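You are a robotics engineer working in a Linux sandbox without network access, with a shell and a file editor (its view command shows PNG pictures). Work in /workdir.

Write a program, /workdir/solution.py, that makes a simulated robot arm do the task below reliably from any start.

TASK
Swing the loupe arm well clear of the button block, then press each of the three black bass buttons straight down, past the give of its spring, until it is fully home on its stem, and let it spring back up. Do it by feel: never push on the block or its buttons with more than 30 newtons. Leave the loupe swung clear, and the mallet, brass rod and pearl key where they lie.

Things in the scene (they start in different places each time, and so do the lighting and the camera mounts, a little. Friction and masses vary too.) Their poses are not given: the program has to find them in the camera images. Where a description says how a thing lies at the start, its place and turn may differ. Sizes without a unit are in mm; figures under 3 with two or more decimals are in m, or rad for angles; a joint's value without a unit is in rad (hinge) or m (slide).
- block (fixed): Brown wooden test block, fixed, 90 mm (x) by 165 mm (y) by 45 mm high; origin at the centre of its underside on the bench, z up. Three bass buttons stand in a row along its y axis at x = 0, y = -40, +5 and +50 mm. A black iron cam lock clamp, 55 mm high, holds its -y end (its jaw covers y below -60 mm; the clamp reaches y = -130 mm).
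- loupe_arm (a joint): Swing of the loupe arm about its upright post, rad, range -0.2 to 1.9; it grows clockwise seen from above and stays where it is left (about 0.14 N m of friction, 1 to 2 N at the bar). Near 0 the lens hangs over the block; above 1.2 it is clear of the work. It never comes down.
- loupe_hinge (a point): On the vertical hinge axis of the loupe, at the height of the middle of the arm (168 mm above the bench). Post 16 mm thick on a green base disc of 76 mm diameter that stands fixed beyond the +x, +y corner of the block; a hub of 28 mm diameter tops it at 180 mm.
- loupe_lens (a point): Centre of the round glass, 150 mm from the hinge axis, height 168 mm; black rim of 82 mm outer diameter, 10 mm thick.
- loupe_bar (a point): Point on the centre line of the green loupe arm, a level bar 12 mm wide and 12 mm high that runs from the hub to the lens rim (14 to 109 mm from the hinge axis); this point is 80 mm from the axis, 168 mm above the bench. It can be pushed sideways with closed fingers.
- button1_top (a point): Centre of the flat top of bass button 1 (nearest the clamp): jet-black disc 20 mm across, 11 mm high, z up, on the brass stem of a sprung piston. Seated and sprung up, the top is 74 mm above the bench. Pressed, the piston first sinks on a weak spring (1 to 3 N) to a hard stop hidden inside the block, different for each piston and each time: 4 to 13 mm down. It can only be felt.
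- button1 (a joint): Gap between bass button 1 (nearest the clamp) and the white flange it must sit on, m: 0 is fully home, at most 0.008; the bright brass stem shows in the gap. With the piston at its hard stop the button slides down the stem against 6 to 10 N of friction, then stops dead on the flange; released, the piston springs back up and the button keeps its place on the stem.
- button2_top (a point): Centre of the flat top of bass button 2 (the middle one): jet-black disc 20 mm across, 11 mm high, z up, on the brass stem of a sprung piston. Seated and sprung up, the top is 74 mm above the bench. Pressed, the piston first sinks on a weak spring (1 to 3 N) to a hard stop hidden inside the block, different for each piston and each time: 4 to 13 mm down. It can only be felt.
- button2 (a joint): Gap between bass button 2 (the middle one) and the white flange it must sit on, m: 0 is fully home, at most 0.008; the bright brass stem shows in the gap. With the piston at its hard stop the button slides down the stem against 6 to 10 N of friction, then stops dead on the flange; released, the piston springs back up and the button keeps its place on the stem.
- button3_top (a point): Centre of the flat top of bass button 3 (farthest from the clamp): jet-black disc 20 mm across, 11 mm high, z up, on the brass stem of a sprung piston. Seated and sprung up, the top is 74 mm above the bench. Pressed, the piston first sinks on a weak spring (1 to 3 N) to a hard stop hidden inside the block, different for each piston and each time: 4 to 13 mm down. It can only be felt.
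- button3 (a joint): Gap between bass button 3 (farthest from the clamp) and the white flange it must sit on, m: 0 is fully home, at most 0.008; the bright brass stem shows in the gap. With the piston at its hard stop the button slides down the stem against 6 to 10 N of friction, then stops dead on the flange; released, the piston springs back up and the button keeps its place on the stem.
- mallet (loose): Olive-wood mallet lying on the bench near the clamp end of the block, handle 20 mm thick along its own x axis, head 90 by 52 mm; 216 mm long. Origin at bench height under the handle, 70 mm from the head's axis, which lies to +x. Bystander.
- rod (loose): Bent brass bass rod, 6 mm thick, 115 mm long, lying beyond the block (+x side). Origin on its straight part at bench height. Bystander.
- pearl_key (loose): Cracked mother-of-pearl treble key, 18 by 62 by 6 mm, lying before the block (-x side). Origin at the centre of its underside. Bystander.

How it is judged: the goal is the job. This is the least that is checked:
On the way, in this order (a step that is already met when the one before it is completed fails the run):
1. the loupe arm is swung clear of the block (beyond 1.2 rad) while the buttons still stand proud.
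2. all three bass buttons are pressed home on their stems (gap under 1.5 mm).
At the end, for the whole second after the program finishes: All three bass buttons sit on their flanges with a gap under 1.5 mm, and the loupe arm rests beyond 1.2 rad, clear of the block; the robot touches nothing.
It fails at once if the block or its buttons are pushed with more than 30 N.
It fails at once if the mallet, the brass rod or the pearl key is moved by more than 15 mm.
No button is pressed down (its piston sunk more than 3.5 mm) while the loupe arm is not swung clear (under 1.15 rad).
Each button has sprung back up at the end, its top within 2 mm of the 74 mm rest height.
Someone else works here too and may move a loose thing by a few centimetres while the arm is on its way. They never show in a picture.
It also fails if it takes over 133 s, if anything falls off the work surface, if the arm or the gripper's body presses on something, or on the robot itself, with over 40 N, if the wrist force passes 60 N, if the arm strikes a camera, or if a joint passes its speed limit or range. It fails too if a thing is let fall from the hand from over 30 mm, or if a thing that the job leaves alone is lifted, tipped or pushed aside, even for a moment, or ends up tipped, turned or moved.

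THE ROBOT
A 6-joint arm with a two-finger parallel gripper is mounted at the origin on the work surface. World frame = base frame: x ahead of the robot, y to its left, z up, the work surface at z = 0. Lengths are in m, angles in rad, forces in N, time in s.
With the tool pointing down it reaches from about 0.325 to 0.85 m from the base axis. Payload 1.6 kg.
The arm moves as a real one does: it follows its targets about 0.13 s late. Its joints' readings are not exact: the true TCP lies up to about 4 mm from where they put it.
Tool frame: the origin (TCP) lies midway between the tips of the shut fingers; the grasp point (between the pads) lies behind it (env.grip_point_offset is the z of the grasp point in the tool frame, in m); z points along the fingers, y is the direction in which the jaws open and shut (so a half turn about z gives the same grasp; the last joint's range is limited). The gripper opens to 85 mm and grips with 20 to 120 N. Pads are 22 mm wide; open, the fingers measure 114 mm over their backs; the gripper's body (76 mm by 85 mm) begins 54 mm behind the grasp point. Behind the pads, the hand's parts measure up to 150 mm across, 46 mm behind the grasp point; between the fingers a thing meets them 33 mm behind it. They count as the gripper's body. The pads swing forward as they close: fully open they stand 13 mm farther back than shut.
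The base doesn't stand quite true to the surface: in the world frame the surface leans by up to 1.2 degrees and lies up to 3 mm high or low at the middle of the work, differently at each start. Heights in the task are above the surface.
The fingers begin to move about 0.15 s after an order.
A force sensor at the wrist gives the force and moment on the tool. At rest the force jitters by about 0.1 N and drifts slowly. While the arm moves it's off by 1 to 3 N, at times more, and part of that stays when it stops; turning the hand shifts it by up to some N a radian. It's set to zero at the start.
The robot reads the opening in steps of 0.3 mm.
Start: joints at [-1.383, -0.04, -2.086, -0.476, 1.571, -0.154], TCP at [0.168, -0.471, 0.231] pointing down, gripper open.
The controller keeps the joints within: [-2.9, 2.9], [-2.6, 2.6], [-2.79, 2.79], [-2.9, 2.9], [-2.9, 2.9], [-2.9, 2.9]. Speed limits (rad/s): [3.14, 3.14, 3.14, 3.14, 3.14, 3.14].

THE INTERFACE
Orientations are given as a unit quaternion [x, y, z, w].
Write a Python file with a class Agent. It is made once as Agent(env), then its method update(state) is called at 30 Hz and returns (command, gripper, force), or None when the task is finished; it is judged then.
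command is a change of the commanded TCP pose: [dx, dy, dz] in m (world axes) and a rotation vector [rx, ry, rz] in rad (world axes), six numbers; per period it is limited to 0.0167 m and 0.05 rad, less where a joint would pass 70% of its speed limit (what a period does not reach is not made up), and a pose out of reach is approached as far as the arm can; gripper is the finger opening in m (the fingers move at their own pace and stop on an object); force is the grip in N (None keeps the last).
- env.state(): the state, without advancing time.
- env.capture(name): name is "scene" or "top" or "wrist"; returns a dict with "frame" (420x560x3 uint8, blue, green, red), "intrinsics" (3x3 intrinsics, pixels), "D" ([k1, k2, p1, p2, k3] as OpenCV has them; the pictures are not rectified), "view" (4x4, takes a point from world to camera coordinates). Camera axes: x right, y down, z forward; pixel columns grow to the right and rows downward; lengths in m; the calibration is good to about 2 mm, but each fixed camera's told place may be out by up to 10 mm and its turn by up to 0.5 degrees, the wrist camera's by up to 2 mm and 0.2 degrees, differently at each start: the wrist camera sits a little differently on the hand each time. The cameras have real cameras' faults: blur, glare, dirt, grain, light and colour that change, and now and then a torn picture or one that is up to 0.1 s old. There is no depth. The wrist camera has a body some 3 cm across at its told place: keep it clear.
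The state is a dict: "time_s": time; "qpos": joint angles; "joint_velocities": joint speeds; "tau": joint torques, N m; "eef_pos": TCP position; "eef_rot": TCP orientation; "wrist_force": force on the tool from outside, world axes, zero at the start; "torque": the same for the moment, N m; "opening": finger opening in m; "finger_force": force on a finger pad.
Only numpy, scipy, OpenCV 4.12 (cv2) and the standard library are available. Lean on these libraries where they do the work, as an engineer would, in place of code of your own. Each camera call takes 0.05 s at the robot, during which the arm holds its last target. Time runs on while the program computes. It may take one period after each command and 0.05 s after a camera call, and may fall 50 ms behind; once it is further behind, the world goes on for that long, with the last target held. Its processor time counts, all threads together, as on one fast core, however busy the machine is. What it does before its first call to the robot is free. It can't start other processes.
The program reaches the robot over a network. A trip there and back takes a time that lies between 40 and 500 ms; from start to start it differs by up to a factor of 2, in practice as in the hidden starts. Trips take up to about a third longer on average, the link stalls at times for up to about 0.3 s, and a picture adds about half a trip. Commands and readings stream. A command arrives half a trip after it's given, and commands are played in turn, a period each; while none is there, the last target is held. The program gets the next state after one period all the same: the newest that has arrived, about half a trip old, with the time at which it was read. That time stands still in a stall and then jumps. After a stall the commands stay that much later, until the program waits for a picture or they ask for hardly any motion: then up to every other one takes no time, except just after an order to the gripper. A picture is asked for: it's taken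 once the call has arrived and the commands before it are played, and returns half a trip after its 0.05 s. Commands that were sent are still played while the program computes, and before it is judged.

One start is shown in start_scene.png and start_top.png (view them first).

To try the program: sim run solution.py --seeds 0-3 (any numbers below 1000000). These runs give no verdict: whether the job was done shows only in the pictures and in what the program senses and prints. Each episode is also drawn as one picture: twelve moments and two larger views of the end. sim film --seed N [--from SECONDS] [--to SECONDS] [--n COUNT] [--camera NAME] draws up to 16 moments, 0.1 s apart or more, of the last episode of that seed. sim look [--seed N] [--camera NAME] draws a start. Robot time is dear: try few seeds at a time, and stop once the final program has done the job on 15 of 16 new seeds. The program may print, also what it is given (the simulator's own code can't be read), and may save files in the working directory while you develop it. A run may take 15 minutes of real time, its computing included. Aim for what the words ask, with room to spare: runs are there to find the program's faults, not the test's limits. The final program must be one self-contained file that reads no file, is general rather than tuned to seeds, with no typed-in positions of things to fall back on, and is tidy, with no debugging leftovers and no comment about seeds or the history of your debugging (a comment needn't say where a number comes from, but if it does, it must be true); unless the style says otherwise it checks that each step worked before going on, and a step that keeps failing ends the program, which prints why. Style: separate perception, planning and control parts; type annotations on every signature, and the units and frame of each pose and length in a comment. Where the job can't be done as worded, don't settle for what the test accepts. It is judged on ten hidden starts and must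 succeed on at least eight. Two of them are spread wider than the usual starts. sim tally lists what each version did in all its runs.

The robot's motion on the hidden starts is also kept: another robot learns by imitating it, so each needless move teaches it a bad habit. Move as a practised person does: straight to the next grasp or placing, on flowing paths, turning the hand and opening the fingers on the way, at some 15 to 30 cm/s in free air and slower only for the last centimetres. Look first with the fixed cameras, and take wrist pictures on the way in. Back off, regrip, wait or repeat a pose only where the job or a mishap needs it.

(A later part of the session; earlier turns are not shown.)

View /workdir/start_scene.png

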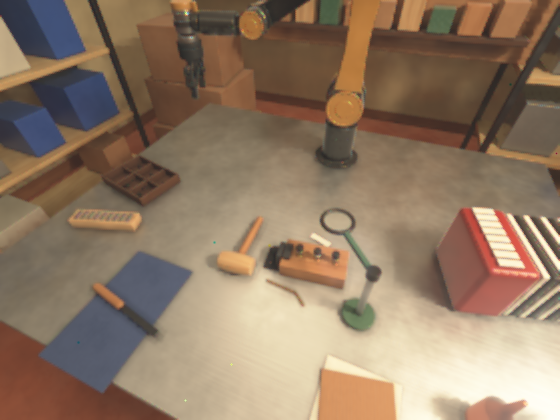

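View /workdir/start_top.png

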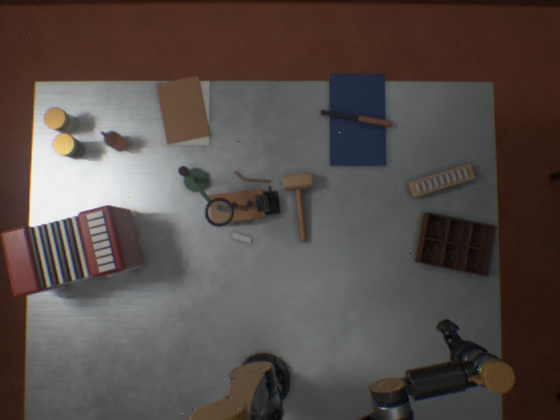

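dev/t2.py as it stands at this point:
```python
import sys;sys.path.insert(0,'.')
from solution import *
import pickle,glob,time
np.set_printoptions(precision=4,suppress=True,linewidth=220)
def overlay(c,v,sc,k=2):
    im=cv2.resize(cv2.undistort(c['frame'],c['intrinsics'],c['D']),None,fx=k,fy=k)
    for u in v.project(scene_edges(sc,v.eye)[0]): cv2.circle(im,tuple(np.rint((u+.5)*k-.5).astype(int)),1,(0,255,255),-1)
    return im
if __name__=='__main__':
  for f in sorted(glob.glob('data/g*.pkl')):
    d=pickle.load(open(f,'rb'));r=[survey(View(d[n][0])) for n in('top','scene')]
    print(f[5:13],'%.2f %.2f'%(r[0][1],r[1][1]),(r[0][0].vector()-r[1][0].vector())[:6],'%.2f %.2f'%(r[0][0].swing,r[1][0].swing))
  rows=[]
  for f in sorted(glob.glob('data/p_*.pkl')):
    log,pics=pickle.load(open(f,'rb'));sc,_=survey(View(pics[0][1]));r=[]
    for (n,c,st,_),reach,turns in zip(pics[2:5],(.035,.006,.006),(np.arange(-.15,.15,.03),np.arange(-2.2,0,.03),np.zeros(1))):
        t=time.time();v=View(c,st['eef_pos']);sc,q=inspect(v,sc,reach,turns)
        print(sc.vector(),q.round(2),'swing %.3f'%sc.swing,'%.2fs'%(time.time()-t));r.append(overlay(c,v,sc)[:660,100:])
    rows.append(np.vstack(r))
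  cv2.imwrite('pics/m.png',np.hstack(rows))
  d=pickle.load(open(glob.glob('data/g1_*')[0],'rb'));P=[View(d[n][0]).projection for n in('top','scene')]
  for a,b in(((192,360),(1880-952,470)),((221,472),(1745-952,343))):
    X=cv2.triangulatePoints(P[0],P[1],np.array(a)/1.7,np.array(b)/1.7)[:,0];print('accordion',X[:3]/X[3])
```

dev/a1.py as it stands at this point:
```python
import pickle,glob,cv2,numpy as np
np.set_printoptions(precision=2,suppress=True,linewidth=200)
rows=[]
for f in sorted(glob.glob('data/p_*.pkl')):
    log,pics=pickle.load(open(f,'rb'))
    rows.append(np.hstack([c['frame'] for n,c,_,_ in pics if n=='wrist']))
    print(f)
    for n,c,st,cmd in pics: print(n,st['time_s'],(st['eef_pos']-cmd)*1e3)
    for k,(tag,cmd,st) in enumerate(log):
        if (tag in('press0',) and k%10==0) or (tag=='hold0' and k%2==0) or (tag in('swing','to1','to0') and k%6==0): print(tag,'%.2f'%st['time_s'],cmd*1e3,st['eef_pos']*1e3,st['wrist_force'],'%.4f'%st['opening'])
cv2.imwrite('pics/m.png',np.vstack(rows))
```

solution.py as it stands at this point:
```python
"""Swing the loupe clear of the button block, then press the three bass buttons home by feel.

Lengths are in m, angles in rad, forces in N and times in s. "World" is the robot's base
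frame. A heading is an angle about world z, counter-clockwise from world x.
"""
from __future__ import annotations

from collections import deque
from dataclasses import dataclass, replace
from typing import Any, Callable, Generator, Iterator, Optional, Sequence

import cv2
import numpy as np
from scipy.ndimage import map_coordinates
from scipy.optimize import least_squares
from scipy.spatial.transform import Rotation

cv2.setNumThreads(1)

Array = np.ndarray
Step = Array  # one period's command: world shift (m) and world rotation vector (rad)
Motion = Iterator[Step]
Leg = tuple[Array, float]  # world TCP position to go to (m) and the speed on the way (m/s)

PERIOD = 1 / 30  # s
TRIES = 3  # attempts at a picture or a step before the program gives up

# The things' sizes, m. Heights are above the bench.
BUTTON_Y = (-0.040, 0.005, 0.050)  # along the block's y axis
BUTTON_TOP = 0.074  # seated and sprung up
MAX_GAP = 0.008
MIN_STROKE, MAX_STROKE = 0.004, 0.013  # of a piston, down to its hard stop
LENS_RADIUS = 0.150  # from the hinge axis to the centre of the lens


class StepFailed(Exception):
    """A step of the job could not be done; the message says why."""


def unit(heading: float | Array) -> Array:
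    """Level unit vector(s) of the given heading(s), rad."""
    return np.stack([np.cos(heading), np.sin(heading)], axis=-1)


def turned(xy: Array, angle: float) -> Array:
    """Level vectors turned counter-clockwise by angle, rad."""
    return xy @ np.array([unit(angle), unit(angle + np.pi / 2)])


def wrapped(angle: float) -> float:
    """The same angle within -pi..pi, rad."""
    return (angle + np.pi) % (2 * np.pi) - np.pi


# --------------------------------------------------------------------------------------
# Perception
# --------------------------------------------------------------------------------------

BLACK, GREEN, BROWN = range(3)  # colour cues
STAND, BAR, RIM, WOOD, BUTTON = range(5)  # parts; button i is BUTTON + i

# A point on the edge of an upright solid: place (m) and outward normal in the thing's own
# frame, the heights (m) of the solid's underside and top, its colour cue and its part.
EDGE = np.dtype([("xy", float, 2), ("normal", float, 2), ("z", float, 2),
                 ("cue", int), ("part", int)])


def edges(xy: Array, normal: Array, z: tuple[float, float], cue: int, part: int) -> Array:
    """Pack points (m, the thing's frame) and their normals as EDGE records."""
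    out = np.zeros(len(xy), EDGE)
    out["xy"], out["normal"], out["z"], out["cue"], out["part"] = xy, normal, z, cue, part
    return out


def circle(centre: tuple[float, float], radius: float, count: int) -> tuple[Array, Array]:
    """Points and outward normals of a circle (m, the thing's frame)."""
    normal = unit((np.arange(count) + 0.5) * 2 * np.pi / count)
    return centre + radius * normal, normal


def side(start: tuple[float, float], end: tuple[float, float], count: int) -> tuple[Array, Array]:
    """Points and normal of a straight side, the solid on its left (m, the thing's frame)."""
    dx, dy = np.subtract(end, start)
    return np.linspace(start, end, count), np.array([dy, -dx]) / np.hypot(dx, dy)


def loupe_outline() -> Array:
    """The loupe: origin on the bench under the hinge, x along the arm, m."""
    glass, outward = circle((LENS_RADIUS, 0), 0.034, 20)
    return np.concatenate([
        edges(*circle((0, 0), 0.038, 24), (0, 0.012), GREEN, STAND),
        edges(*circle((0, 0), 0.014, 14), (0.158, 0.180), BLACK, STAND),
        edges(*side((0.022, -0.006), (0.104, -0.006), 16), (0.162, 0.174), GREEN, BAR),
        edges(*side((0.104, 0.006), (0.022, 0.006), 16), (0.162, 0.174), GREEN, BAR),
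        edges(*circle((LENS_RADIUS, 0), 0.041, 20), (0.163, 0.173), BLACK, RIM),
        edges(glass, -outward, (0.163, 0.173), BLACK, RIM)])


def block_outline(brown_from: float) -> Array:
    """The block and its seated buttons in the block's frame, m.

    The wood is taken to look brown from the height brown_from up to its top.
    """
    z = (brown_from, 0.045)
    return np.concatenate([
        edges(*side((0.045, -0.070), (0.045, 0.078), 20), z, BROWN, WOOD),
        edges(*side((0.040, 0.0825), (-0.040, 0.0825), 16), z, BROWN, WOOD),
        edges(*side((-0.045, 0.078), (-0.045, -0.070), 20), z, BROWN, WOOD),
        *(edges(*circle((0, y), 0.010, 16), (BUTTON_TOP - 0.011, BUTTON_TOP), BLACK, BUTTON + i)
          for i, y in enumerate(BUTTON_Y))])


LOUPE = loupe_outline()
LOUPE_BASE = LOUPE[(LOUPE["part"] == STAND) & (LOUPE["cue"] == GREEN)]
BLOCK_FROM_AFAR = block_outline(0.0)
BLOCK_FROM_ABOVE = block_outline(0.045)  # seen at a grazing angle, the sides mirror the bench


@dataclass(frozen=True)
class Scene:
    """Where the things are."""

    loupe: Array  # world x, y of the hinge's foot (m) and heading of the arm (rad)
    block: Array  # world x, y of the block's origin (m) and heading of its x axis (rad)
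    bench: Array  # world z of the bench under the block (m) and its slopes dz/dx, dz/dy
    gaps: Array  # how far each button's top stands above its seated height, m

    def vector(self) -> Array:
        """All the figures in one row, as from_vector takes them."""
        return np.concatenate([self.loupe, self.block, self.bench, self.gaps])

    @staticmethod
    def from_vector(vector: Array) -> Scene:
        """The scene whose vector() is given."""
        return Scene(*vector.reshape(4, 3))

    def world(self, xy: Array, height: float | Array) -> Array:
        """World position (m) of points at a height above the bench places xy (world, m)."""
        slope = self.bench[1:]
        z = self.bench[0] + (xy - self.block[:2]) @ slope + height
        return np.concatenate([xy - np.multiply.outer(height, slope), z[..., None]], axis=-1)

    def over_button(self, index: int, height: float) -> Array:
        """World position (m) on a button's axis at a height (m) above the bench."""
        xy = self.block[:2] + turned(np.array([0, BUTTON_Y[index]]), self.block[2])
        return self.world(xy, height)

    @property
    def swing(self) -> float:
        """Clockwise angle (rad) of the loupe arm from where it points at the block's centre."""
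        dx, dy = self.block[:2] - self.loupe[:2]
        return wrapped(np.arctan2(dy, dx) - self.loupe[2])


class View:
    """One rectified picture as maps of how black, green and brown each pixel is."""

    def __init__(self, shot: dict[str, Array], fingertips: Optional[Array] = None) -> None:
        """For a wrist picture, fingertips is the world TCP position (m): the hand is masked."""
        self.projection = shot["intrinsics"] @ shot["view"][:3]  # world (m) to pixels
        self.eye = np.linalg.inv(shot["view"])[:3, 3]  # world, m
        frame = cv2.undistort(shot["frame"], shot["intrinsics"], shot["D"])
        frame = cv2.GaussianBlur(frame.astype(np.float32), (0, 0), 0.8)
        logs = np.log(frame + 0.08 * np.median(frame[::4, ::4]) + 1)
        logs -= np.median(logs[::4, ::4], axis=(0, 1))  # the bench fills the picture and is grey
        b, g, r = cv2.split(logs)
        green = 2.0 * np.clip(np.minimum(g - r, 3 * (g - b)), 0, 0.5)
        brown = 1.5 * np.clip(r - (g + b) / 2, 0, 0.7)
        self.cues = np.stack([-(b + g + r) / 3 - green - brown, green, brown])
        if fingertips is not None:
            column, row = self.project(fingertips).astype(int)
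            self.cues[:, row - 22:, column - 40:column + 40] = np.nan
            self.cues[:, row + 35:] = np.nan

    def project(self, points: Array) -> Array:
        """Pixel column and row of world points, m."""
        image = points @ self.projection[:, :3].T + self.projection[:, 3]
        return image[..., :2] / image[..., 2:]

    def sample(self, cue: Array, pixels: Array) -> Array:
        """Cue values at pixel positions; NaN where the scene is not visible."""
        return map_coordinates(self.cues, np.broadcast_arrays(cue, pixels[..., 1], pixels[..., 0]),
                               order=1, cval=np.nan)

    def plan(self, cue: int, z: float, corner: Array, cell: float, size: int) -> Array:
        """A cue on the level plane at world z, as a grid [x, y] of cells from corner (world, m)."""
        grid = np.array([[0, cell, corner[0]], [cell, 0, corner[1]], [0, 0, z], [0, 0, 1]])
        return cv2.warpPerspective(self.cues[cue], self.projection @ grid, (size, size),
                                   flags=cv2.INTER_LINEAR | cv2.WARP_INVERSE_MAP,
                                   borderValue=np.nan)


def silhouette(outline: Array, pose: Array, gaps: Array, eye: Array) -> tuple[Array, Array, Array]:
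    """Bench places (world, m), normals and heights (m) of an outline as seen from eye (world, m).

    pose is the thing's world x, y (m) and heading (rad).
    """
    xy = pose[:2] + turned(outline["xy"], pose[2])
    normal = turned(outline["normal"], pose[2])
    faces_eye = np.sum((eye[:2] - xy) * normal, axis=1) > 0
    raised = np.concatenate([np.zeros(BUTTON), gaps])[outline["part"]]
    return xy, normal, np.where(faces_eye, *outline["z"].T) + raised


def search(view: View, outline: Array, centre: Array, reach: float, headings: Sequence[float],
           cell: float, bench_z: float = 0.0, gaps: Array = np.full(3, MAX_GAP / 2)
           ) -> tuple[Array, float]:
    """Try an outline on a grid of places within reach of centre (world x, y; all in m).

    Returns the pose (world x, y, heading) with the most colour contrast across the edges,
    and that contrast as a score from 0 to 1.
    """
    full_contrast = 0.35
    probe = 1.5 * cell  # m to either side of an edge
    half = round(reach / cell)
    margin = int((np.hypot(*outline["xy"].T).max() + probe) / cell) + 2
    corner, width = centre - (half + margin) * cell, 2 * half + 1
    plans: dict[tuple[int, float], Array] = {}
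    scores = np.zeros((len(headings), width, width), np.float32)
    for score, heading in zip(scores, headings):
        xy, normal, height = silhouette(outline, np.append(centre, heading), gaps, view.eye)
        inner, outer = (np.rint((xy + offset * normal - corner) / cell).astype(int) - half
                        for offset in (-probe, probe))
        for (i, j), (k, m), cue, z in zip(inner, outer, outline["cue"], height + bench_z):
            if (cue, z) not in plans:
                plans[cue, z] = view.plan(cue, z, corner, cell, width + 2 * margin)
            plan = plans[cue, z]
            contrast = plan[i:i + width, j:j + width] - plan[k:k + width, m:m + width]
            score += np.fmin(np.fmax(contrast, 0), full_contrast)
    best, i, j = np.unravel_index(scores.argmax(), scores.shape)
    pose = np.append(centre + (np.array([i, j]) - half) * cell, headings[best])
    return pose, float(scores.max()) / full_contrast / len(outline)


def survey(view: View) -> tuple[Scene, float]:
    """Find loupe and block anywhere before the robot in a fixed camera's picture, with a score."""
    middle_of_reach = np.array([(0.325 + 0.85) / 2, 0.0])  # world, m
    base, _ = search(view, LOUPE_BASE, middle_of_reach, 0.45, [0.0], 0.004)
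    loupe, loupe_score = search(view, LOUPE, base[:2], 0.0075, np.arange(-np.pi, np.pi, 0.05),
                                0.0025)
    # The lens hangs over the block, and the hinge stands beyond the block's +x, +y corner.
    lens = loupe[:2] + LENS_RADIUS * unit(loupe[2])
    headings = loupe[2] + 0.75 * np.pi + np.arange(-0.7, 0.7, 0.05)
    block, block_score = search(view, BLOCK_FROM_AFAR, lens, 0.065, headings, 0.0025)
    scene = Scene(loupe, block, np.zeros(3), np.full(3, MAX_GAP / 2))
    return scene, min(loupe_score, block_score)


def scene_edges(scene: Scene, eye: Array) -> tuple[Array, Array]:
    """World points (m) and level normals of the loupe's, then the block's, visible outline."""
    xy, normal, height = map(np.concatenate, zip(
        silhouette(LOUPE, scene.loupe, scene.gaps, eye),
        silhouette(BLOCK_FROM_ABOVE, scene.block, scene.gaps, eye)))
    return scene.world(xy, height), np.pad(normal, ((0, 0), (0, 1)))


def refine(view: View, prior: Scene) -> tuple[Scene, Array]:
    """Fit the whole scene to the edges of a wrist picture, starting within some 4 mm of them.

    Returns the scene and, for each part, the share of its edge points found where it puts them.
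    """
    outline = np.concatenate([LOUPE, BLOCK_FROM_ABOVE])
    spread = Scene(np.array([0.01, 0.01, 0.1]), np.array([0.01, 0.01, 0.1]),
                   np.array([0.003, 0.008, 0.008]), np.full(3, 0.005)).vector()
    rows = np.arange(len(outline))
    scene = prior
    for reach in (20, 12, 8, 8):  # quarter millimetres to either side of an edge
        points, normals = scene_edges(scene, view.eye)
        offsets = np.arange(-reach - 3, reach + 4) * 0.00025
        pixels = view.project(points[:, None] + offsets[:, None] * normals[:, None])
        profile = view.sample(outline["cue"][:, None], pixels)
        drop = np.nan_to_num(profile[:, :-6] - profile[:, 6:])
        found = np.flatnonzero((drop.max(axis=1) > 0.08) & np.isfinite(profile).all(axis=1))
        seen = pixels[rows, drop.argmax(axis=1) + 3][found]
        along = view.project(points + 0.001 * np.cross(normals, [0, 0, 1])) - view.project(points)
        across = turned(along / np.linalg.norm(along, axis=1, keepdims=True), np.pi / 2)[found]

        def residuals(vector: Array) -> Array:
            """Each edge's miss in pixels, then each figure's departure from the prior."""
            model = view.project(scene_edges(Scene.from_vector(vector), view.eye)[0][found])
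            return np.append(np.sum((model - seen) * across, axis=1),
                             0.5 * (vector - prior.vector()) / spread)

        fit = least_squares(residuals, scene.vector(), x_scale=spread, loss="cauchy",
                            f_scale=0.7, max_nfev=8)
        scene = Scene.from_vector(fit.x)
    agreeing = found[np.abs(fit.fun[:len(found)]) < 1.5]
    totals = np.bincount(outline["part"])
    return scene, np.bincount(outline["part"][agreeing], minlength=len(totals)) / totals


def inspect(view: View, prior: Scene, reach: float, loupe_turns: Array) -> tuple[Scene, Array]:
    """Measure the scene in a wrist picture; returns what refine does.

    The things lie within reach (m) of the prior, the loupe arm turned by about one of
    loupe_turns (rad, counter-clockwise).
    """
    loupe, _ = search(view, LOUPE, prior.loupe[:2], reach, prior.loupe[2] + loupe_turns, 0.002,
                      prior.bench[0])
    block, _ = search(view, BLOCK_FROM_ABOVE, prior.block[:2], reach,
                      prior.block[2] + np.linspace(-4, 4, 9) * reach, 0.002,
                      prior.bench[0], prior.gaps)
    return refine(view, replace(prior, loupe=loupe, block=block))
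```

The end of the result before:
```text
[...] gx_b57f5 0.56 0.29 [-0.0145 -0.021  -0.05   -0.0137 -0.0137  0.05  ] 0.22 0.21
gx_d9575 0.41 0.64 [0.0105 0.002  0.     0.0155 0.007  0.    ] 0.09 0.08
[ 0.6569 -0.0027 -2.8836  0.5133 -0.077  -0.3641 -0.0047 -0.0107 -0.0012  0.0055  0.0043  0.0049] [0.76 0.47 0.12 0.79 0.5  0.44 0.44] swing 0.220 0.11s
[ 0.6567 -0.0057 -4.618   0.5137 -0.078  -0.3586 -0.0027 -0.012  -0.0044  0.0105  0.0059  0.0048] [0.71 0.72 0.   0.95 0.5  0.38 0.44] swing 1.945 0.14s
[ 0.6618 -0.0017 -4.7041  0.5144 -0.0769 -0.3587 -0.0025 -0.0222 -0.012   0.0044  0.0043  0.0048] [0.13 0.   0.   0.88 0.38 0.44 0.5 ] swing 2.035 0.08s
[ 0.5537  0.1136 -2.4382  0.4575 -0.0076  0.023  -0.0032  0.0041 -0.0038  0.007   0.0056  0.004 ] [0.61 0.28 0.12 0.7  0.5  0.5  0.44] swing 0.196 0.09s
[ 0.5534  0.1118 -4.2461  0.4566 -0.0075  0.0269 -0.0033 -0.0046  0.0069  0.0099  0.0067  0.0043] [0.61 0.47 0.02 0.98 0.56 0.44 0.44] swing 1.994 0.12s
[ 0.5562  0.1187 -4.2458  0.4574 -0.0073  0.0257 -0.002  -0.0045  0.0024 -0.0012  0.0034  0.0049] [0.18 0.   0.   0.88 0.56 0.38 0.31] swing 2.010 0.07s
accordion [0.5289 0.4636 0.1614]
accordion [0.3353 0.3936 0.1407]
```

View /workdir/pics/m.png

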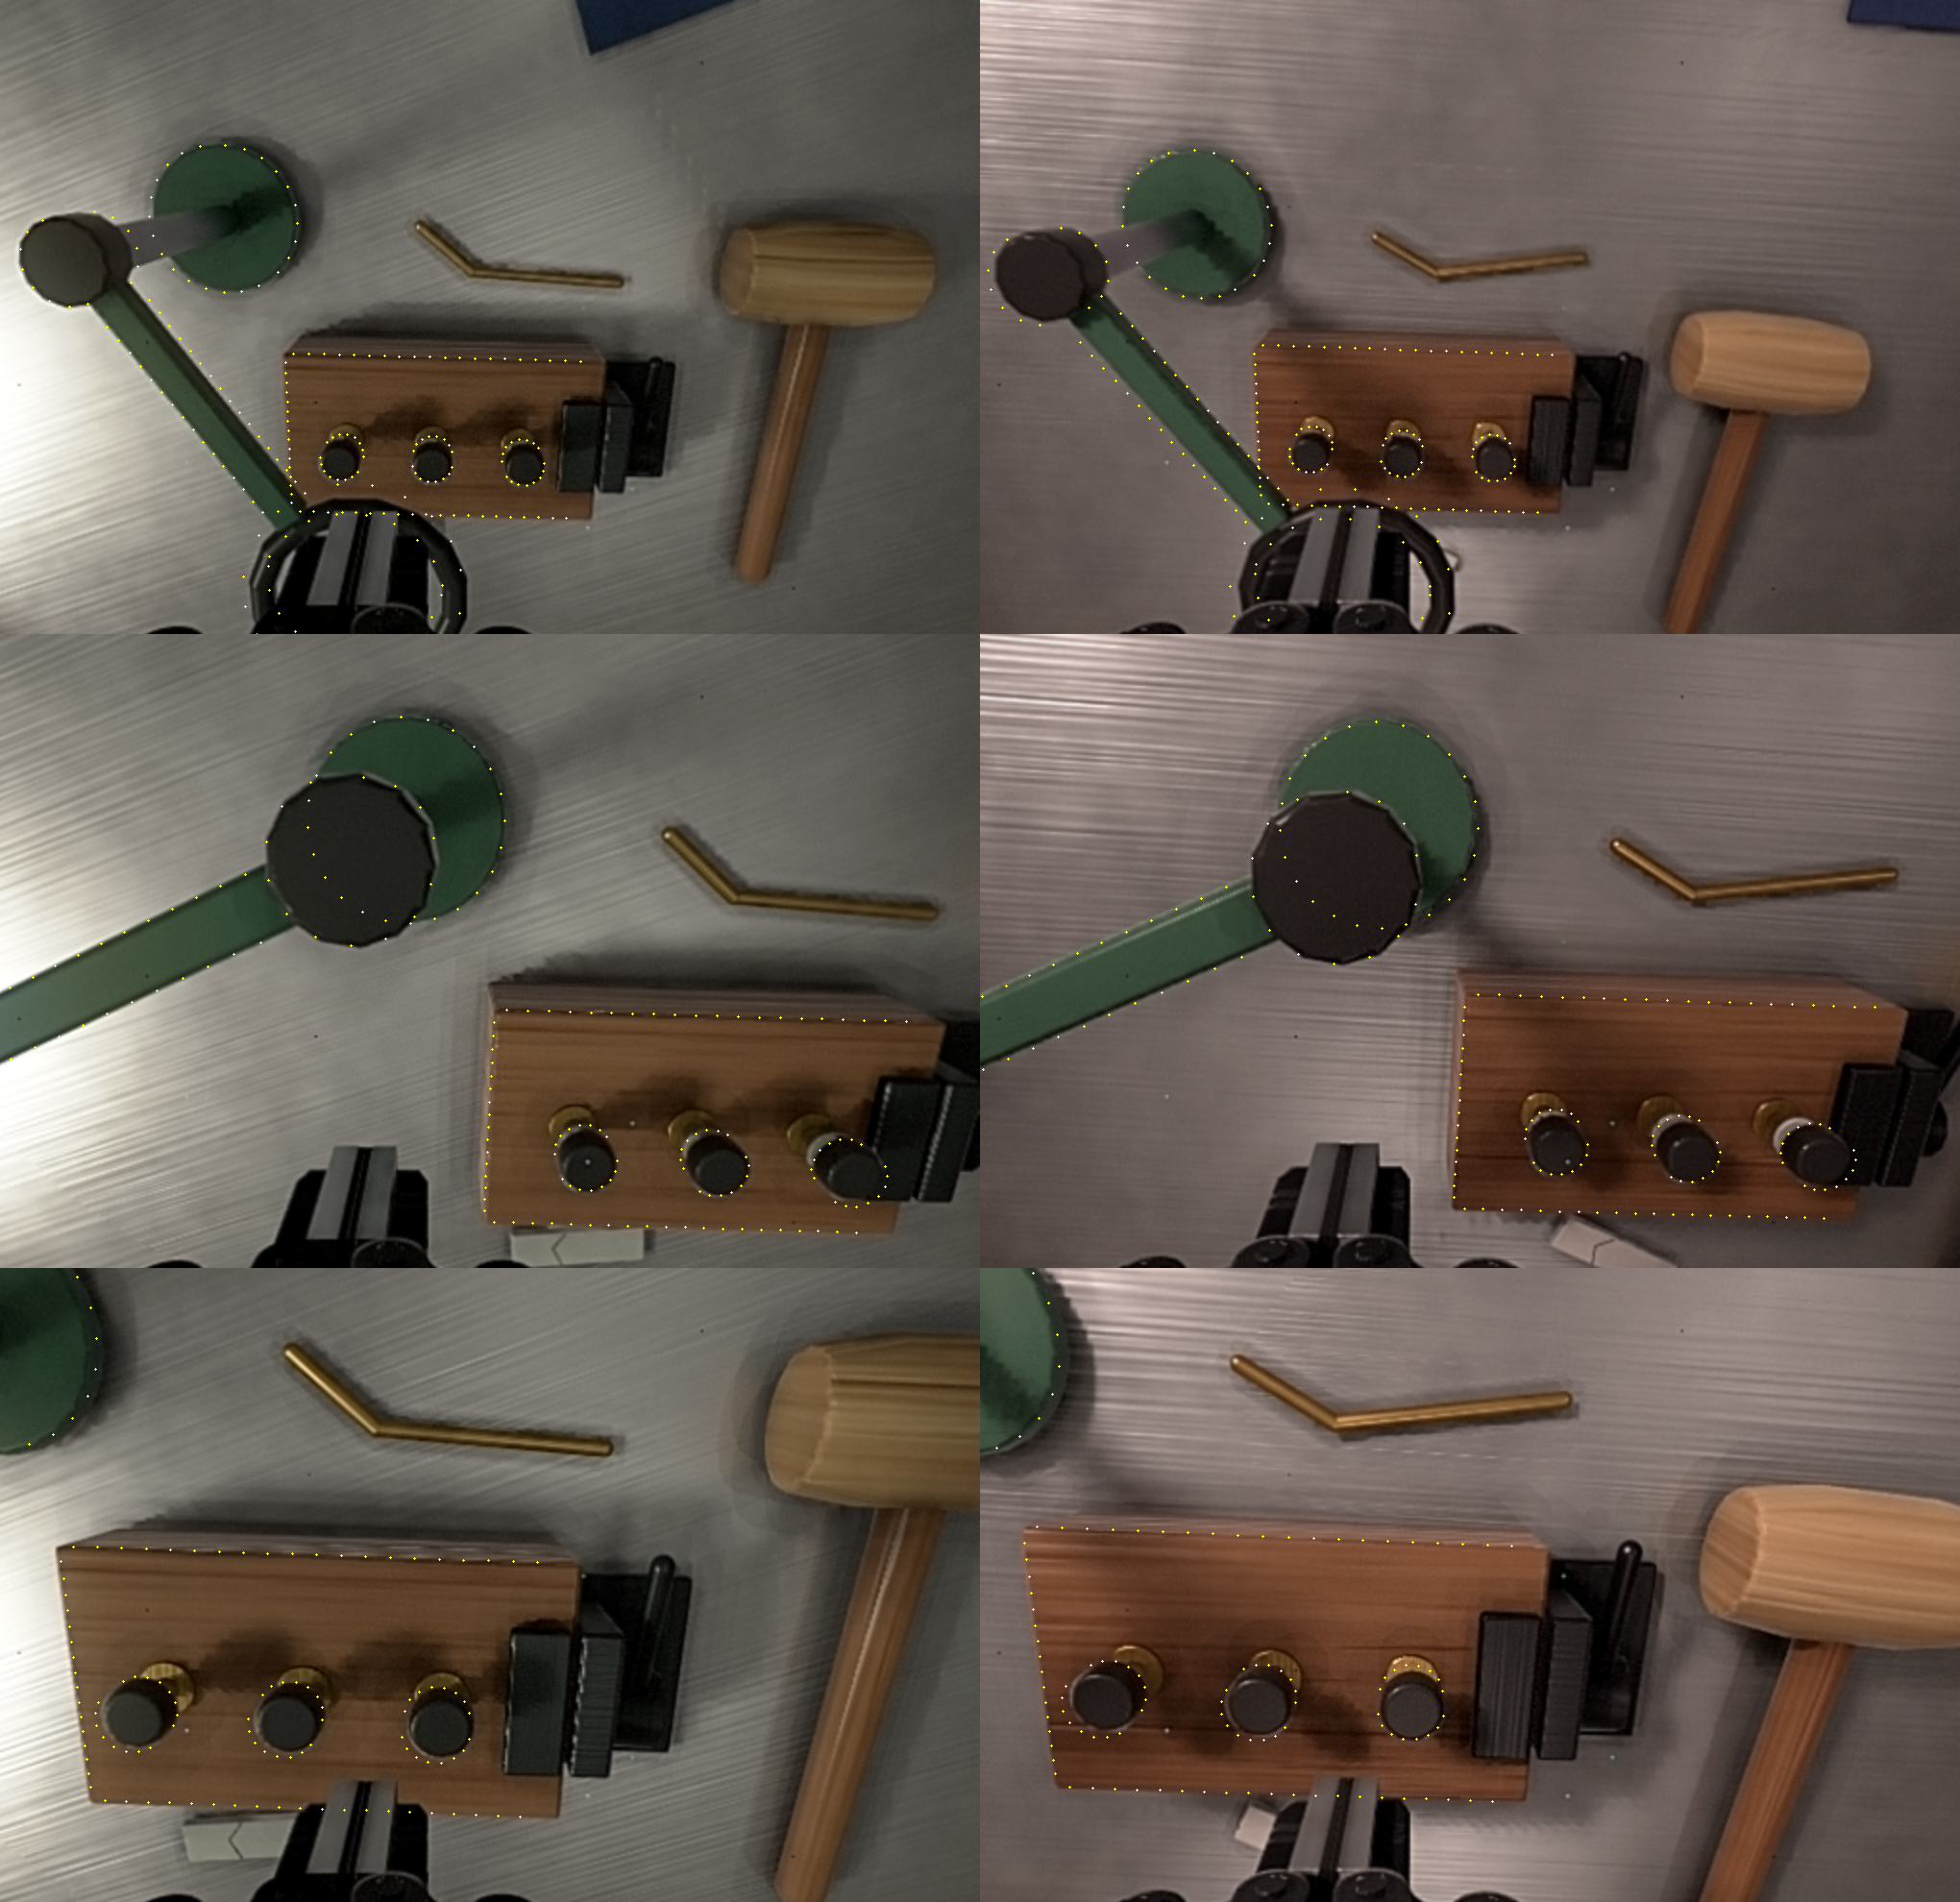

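```bash
cd /workdir; python3 - <<'E'
s=open('solution.py').read()
def rep(a,b):
    global s
    assert s.count(a)==1,a
    s=s.replace(a,b)
rep('''    faces_eye = np.sum((eye[:2] - xy) * normal, axis=1) > 0
    raised = np.concatenate([np.zeros(BUTTON), gaps])[outline["part"]]
    return xy, normal, np.where(faces_eye, *outline["z"].T) + raised
''','''    towards_eye = np.sum((eye[:2] - xy) * normal, axis=1)
    height = np.where(towards_eye > 0, *outline["z"].T)
    height += np.concatenate([np.zeros(BUTTON), gaps])[outline["part"]]
    # A line of sight that grazes a rounded edge passes inside the sharp corner.
    lean = np.arctan2(np.abs(towards_eye), eye[2] - height)
    inset = ROUNDING[outline["part"]] * (1 + np.tan(lean) - 1 / np.cos(lean))
    return xy - inset[:, None] * normal, normal, height
''')
rep('''button i is BUTTON + i
''','''button i is BUTTON + i
ROUNDING = np.array([0.002, 0.002, 0.002, 0.002, 0.003, 0.003, 0.003])  # edge radius by part, m
''')
rep('''        """Clockwise angle (rad) of the loupe arm from where it points at the block's centre."""
        dx, dy = self.block[:2] - self.loupe[:2]
        return wrapped(np.arctan2(dy, dx) - self.loupe[2])
''','''        """The loupe arm's joint angle, rad, clockwise."""
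        return wrapped(self.block[2] + LOUPE_ZERO - self.loupe[2])
''')
rep('''centre of the lens
''','''centre of the lens
LOUPE_ZERO = -0.75 * np.pi  # heading of the loupe arm at angle 0 in the block's frame, rad
''')
rep('''    # The lens hangs over the block, and the hinge stands beyond the block's +x, +y corner.
''','''    # The loupe arm starts near its zero, with the lens over the block.
''')
rep("loupe[2] + 0.75 * np.pi +","loupe[2] - LOUPE_ZERO +")
open('solution.py','w').write(s)
E
cat > dev/t3.py <<'E'
import sys;sys.path.insert(0,'.');sys.path.insert(0,'dev')
from t2 import *
import solution as S
for f in sorted(glob.glob('data/p_*.pkl')):
    log,pics=pickle.load(open(f,'rb'));sc,_=survey(View(pics[0][1]))
    for (n,c,st,_),reach,turns in zip(pics[2:5],(.035,.006,.006),(np.arange(-.15,.15,.03),np.arange(-2.2,0,.03),np.zeros(1))):
        R=Rotation.from_quat(st['eef_rot']);T=np.linalg.inv(c['view'])
        v=View(c,st['eef_pos']);sc,q=inspect(v,sc,reach,turns)
        print(sc.vector(),q.round(2),'cam in tool',R.inv().apply(T[:3,3]-st['eef_pos'])*1e3)
        o=np.concatenate([LOUPE,BLOCK_FROM_ABOVE]);p,nr=scene_edges(sc,v.eye);off=np.arange(-15,16)*.00025
        pr=v.sample(o['cue'][:,None],v.project(p[:,None]+off[:,None]*nr[:,None]));d=np.nan_to_num(pr[:,:-6]-pr[:,6:]);e=off[d.argmax(1)+3]*1e3;e[d.max(1)<.08]=np.nan
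        np.set_printoptions(precision=1)
        for k in(1,4,5,6):print('  ',k,e[o['part']==k])
        np.set_printoptions(precision=4)
E
python3 dev/t3.py
```

```text
[ 0.6569 -0.0032 -2.8843  0.5142 -0.0774 -0.3659 -0.0027 -0.0112 -0.0032  0.0077  0.0069  0.0075] [0.84 0.81 0.12 0.8  0.81 0.44 0.62] cam in tool [  82.1285   22.8137 -142.2136]
   1 [-0.5 -0.2 -0.2 -0.2 -0.2  0.  -0.2  0.  -0.2 -0.5 -0.2 -0.2 -0.5 -0.5 -0.5  nan -3.  -3.  -0.5 -0.5 -0.5 -3.  -0.5 -0.5 -3.  -2.5 -3.  -2.5 -3.  -3.  -0.2 -0.2]
   4 [-1.  -0.8 -1.2 -1.5 -1.  -1.5 -1.5 -0.8 -0.8 -0.2  0.  -0.2 -0.2 -0.5 -1.5 -1. ]
   5 [-1.8 -1.8 -2.  -1.5 -1.8 -0.8 -0.5 -0.2 -0.2  0.   0.  -0.2 -1.8 -2.5 -2.8 -1.8]
   6 [-2.  -1.2 -1.8 -2.  -1.2 -0.5 -0.2  0.  -0.2 -0.8 -0.5 -2.  -2.5 -2.3 -1.2 -1.2]
[ 0.6565 -0.0056 -4.6184  0.5151 -0.0781 -0.3606  0.0006 -0.0135 -0.0025  0.007   0.0066  0.0065] [0.66 0.72 0.   0.96 0.62 0.81 0.81] cam in tool [  84.3003   16.9615 -142.0431]
   1 [-0.2  0.  -0.2  0.   0.  -0.2 -0.2 -0.2 -0.5 -0.2 -0.2 -1.2  nan  nan  nan  nan  nan  nan  nan  nan -0.2  0.  -0.2 -0.2 -0.2 -0.2  0.  -0.2  0.   0.  -0.2  0. ]
   4 [ 0.2  0.2  0.   0.  -0.2 -0.8 -1.  -0.8 -0.2  2.   nan  1.   2.5 -1.2 -1.5 -0.8]
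   5 [ 0.  -0.2  0.  -0.2 -0.8 -1.  -0.8 -0.2 -0.2  0.   0.  -0.2 -0.5 -1.  -2.  -1. ]
   6 [-0.2 -0.2 -0.5 -0.5 -1.  -1.  -0.5  0.   0.  -0.5 -0.2 -0.8 -1.  -2.  -1.2 -0.5]
[ 0.6614 -0.0034 -4.8372  0.5149 -0.0778 -0.3607  0.0002 -0.0201 -0.0034  0.0013  0.0014  0.0022] [0.16 0.   0.   0.88 0.56 0.62 0.75] cam in tool [  83.2689   17.6985 -141.128 ]
   1 [nan nan nan nan nan nan nan nan nan nan nan nan nan nan nan nan nan nan nan nan nan nan nan nan nan nan nan nan nan nan nan nan]
   4 [-0.2 -1.8 -1.  -1.2 -2.  -0.8 -0.5 -0.2  0.   0.   0.   0.  -1.2 -1.5 -1.5 -0.2]
   5 [-0.8 -2.5 -1.8 -2.3 -1.2 -0.5 -0.2  0.   0.  -0.2 -0.2 -2.3 -3.  -0.5 -1.2 -0.5]
   6 [-1.  -0.8 -1.  -1.8 -1.2 -0.2  0.  -0.2 -0.2 -0.5 -0.8 -0.2  0.  -0.2 -0.2 -0.2]
[ 0.5537  0.1138 -2.4469  0.4574 -0.0067  0.0224 -0.0045  0.0009  0.0026  0.0103  0.0105  0.0084] [0.84 0.75 0.12 0.55 0.81 0.75 0.69] cam in tool [  79.9822   21.5782 -141.8608]
   1 [-0.2 -0.2 -0.2 -0.2 -0.2 -0.2 -0.2 -0.5 -0.2  0.  -0.2  0.  -0.2 -0.5 -0.5  nan  nan -2.5 -2.  -3.  -3.  -3.  -2.5 -3.  -3.  -0.2 -0.5 -0.2 -0.5 -0.5 -0.5 -0.2]
   4 [-0.2 -1.  -1.5 -2.  -2.  -1.2 -1.5 -1.  -0.5  0.2  0.8 -0.5 -0.5 -0.5 -0.8  0.2]
   5 [-0.8 -1.5 -2.  -2.3 -1.8 -1.5 -0.5 -0.8 -0.2 -0.2 -0.5  0.  -0.8 -1.  -0.8 -1.2]
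   6 [-1.8 -2.3 -1.8 -2.3 -1.8 -1.2 -0.8 -0.2  0.  -0.2 -0.2 -1.  -0.8 -1.2 -1.  -1.5]
[ 0.5527  0.1122 -4.2506  0.4573 -0.007   0.0272 -0.001  -0.0094  0.0096  0.0073  0.0082  0.0061] [0.58 0.69 0.   0.98 0.56 0.69 0.75] cam in tool [  84.2486   19.3705 -142.3036]
   1 [-0.2  0.  -0.2 -0.2 -0.2 -0.2 -0.2 -0.2 -0.2 -0.5 -0.2 -0.2 -0.2 -0.8 -2.3  nan  nan  nan -0.5 -0.5 -0.5 -0.5 -0.5 -0.5 -0.2 -0.5 -0.2 -0.5 -0.5 -0.5 -0.5 -0.5]
   4 [-0.5  0.   0.2  0.5  0.2  0.  -0.5 -0.2  0.8  2.3  2.5  3.   3.   1.2 -2.5 -1.5]
   5 [-0.5 -0.2  0.   0.  -0.2 -1.2 -0.2 -0.2 -0.2  0.2 -0.2 -1.2 -1.  -1.5 -1.8 -1. ]
   6 [-0.2  0.  -0.2 -0.5 -1.2 -0.8 -0.2  0.   0.  -0.2 -0.2 -0.8 -1.5 -2.  -2.  -1. ]
[ 0.5566  0.1169 -4.2714  0.4576 -0.0075  0.0271 -0.0001 -0.0113  0.0005  0.0012  0.0006  0.0009] [0.26 0.   0.   0.86 0.69 0.38 0.69] cam in tool [  83.111    19.5874 -140.6235]
   1 [nan nan nan nan nan nan nan nan nan nan nan nan nan nan nan nan nan nan nan nan nan nan nan nan nan nan nan nan nan nan nan nan]
   4 [-1.  -1.2 -1.5 -1.2 -1.  -0.8 -0.5  0.   0.  -0.2  0.  -0.2 -0.8 -1.5 -0.5 -0.5]
   5 [-1.2 -2.3 -2.  -1.5 -1.2 -0.8  0.   0.2  0.   0.2  0.  -1.5 -2.3 -0.2 -1.5 -1.2]
   6 [-1.8 -1.8 -1.8 -1.5 -1.  -0.8  0.2 -0.2 -0.2 -0.5 -2.  -2.8  0.  -0.2 -0.2 -0.5]
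```

```bash
cd /workdir; cp solution.py /tmp/s0.py; sed -i 's|np.stack(\[-(b + g + r) / 3 - green - brown, green, brown\])|np.stack([-(b + g + r) / 9 - green - 1.5 * brown, green, brown])|' solution.py; python3 dev/t3.py | grep -v '^   1'; cp /tmp/s0.py solution.py
```

```text
[ 0.6569 -0.0032 -2.8819  0.5143 -0.0772 -0.3661 -0.0031 -0.0113 -0.0065  0.0033  0.0029  0.0034] [0.89 0.81 0.1  0.8  0.81 0.75 0.88] cam in tool [  82.1285   22.8137 -142.2136]
   4 [ 0.2  0.2  3.  -0.5  0.  -3.   2.3 -0.8 -0.2  0.5  0.2 -0.5 -1.  -3.   1.8  0.2]
   5 [-0.5 -0.5  1.8  0.   1.   2.5 -0.8  0.   0.   0.  -0.2 -1.8 -3.   0.2  0.8 -0.2]
   6 [-0.5  1.8  0.   1.   2.3 -1.2 -0.2  0.2  0.  -0.8 -1.2 -3.   0.2  0.2 -0.5 -0.8]
[ 0.6563 -0.0057 -4.6172  0.5151 -0.0779 -0.3603  0.0006 -0.0143 -0.0036  0.0005  0.0024  0.0032] [0.71 0.69 0.   0.95 0.62 0.75 0.75] cam in tool [  84.3003   16.9615 -142.0431]
   4 [ 0.2  0.2  0.5  0.5 -0.2 -1.  -1.5  3.   2.   3.   nan  nan  2.   0.8 -0.8 -0.2]
   5 [ 0.5  1.   1.   0.8  0.  -3.   2.   0.   0.8  1.8  1.5  0.8 -0.2 -1.5  0.8  0. ]
   6 [ 0.8  1.2  1.   0.2 -2.8  1.2  2.8  0.2  0.5  0.5  0.5 -0.5 -1.2 -3.   0.   0.5]
[ 0.66   -0.0022 -4.9751  0.5151 -0.0782 -0.3609  0.0008 -0.0155 -0.0063  0.0043  0.0043  0.0044] [0.21 0.   0.   0.88 0.38 0.5  0.44] cam in tool [  83.2689   17.6985 -141.128 ]
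   4 [-2.3 -2.3 -2.  -1.8 -0.2  0.   0.  -0.2 -0.2 -2.5 -2.3 -1.5 -1.5 -1.8 -2.  -0.8]
   5 [-1.5 -2.5 -2.   0.2  0.2 -0.5 -0.5 -0.2  0.2  0.   0.2 -2.3 -2.3 -2.8  2.  -1.2]
   6 [-2.3 -2.5  0.2  0.   0.  -0.5 -2.  -0.2  0.2  0.2 -2.8 -1.8 -3.  -2.8 -1.5 -1.8]
[ 0.5539  0.1124 -2.4446  0.4582 -0.0074  0.0197 -0.0008 -0.0021  0.0053  0.0029  0.004   0.003 ] [0.79 0.78 0.1  0.66 0.81 0.75 0.81] cam in tool [  79.9822   21.5782 -141.8608]
   4 [ 0.   0.2  3.   0.8 -3.  -1.  -0.5  0.   0.5  0.8  3.   2.3  1.   0.   0.2  3. ]
   5 [-0.2  3.   0.5 -3.   2.   3.   0.   0.  -0.5  3.   2.8 -2.5 -0.2  0.5  3.  -0.5]
   6 [-0.5  1.5 -0.2  1.   2.3  3.  -0.2  0.  -0.2 -1.5 -1.5 -3.   0.2  2.8 -1.2 -0.8]
[ 0.5532  0.1118 -4.2484  0.4575 -0.0068  0.0272 -0.0008 -0.007   0.0084 -0.0003  0.0048  0.003 ] [0.68 0.53 0.   0.98 0.44 0.44 0.81] cam in tool [  84.2486   19.3705 -142.3036]
   4 [-0.2  0.2  0.2  0.2  0.  -0.5 -1.2  0.8  2.5  nan  nan  nan  3.   nan -2.  -1.2]
   5 [ 1.5  2.8  2.8  2.3  0.8 -3.   2.3 -0.2  0.2  1.2  1.   0.  -1.5 -2.5 -0.5  0. ]
   6 [ 0.8  0.8  0.2  0.2  0.2  1.2  2.3  2.5  0.2  0.8  0.5 -0.5 -2.  -0.2 -0.5  0. ]
[ 0.5566  0.1158 -4.2342  0.4584 -0.0081  0.0249  0.0012 -0.0018  0.0063 -0.0028  0.0032  0.0028] [0.26 0.   0.   0.84 0.62 0.69 0.5 ] cam in tool [  83.111    19.5874 -140.6235]
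   4 [-3.  -2.8  1.2 -2.  -0.8  0.   0.2  0.  -0.2  1.2  0.8  0.  -3.  -3.   0.8 -3. ]
   5 [-1.   0.8  0.2  0.2  0.   0.2 -2.5 -2.5 -0.2 -0.2  0.  -3.  -3.  -2.3 -1.2 -0.5]
   6 [-1.8 -2.8 -0.2 -0.2 -3.   0.  -2.8 -0.2  0.   0.2 -3.  -3.  -3.   2.5 -1.2 -1.5]
```

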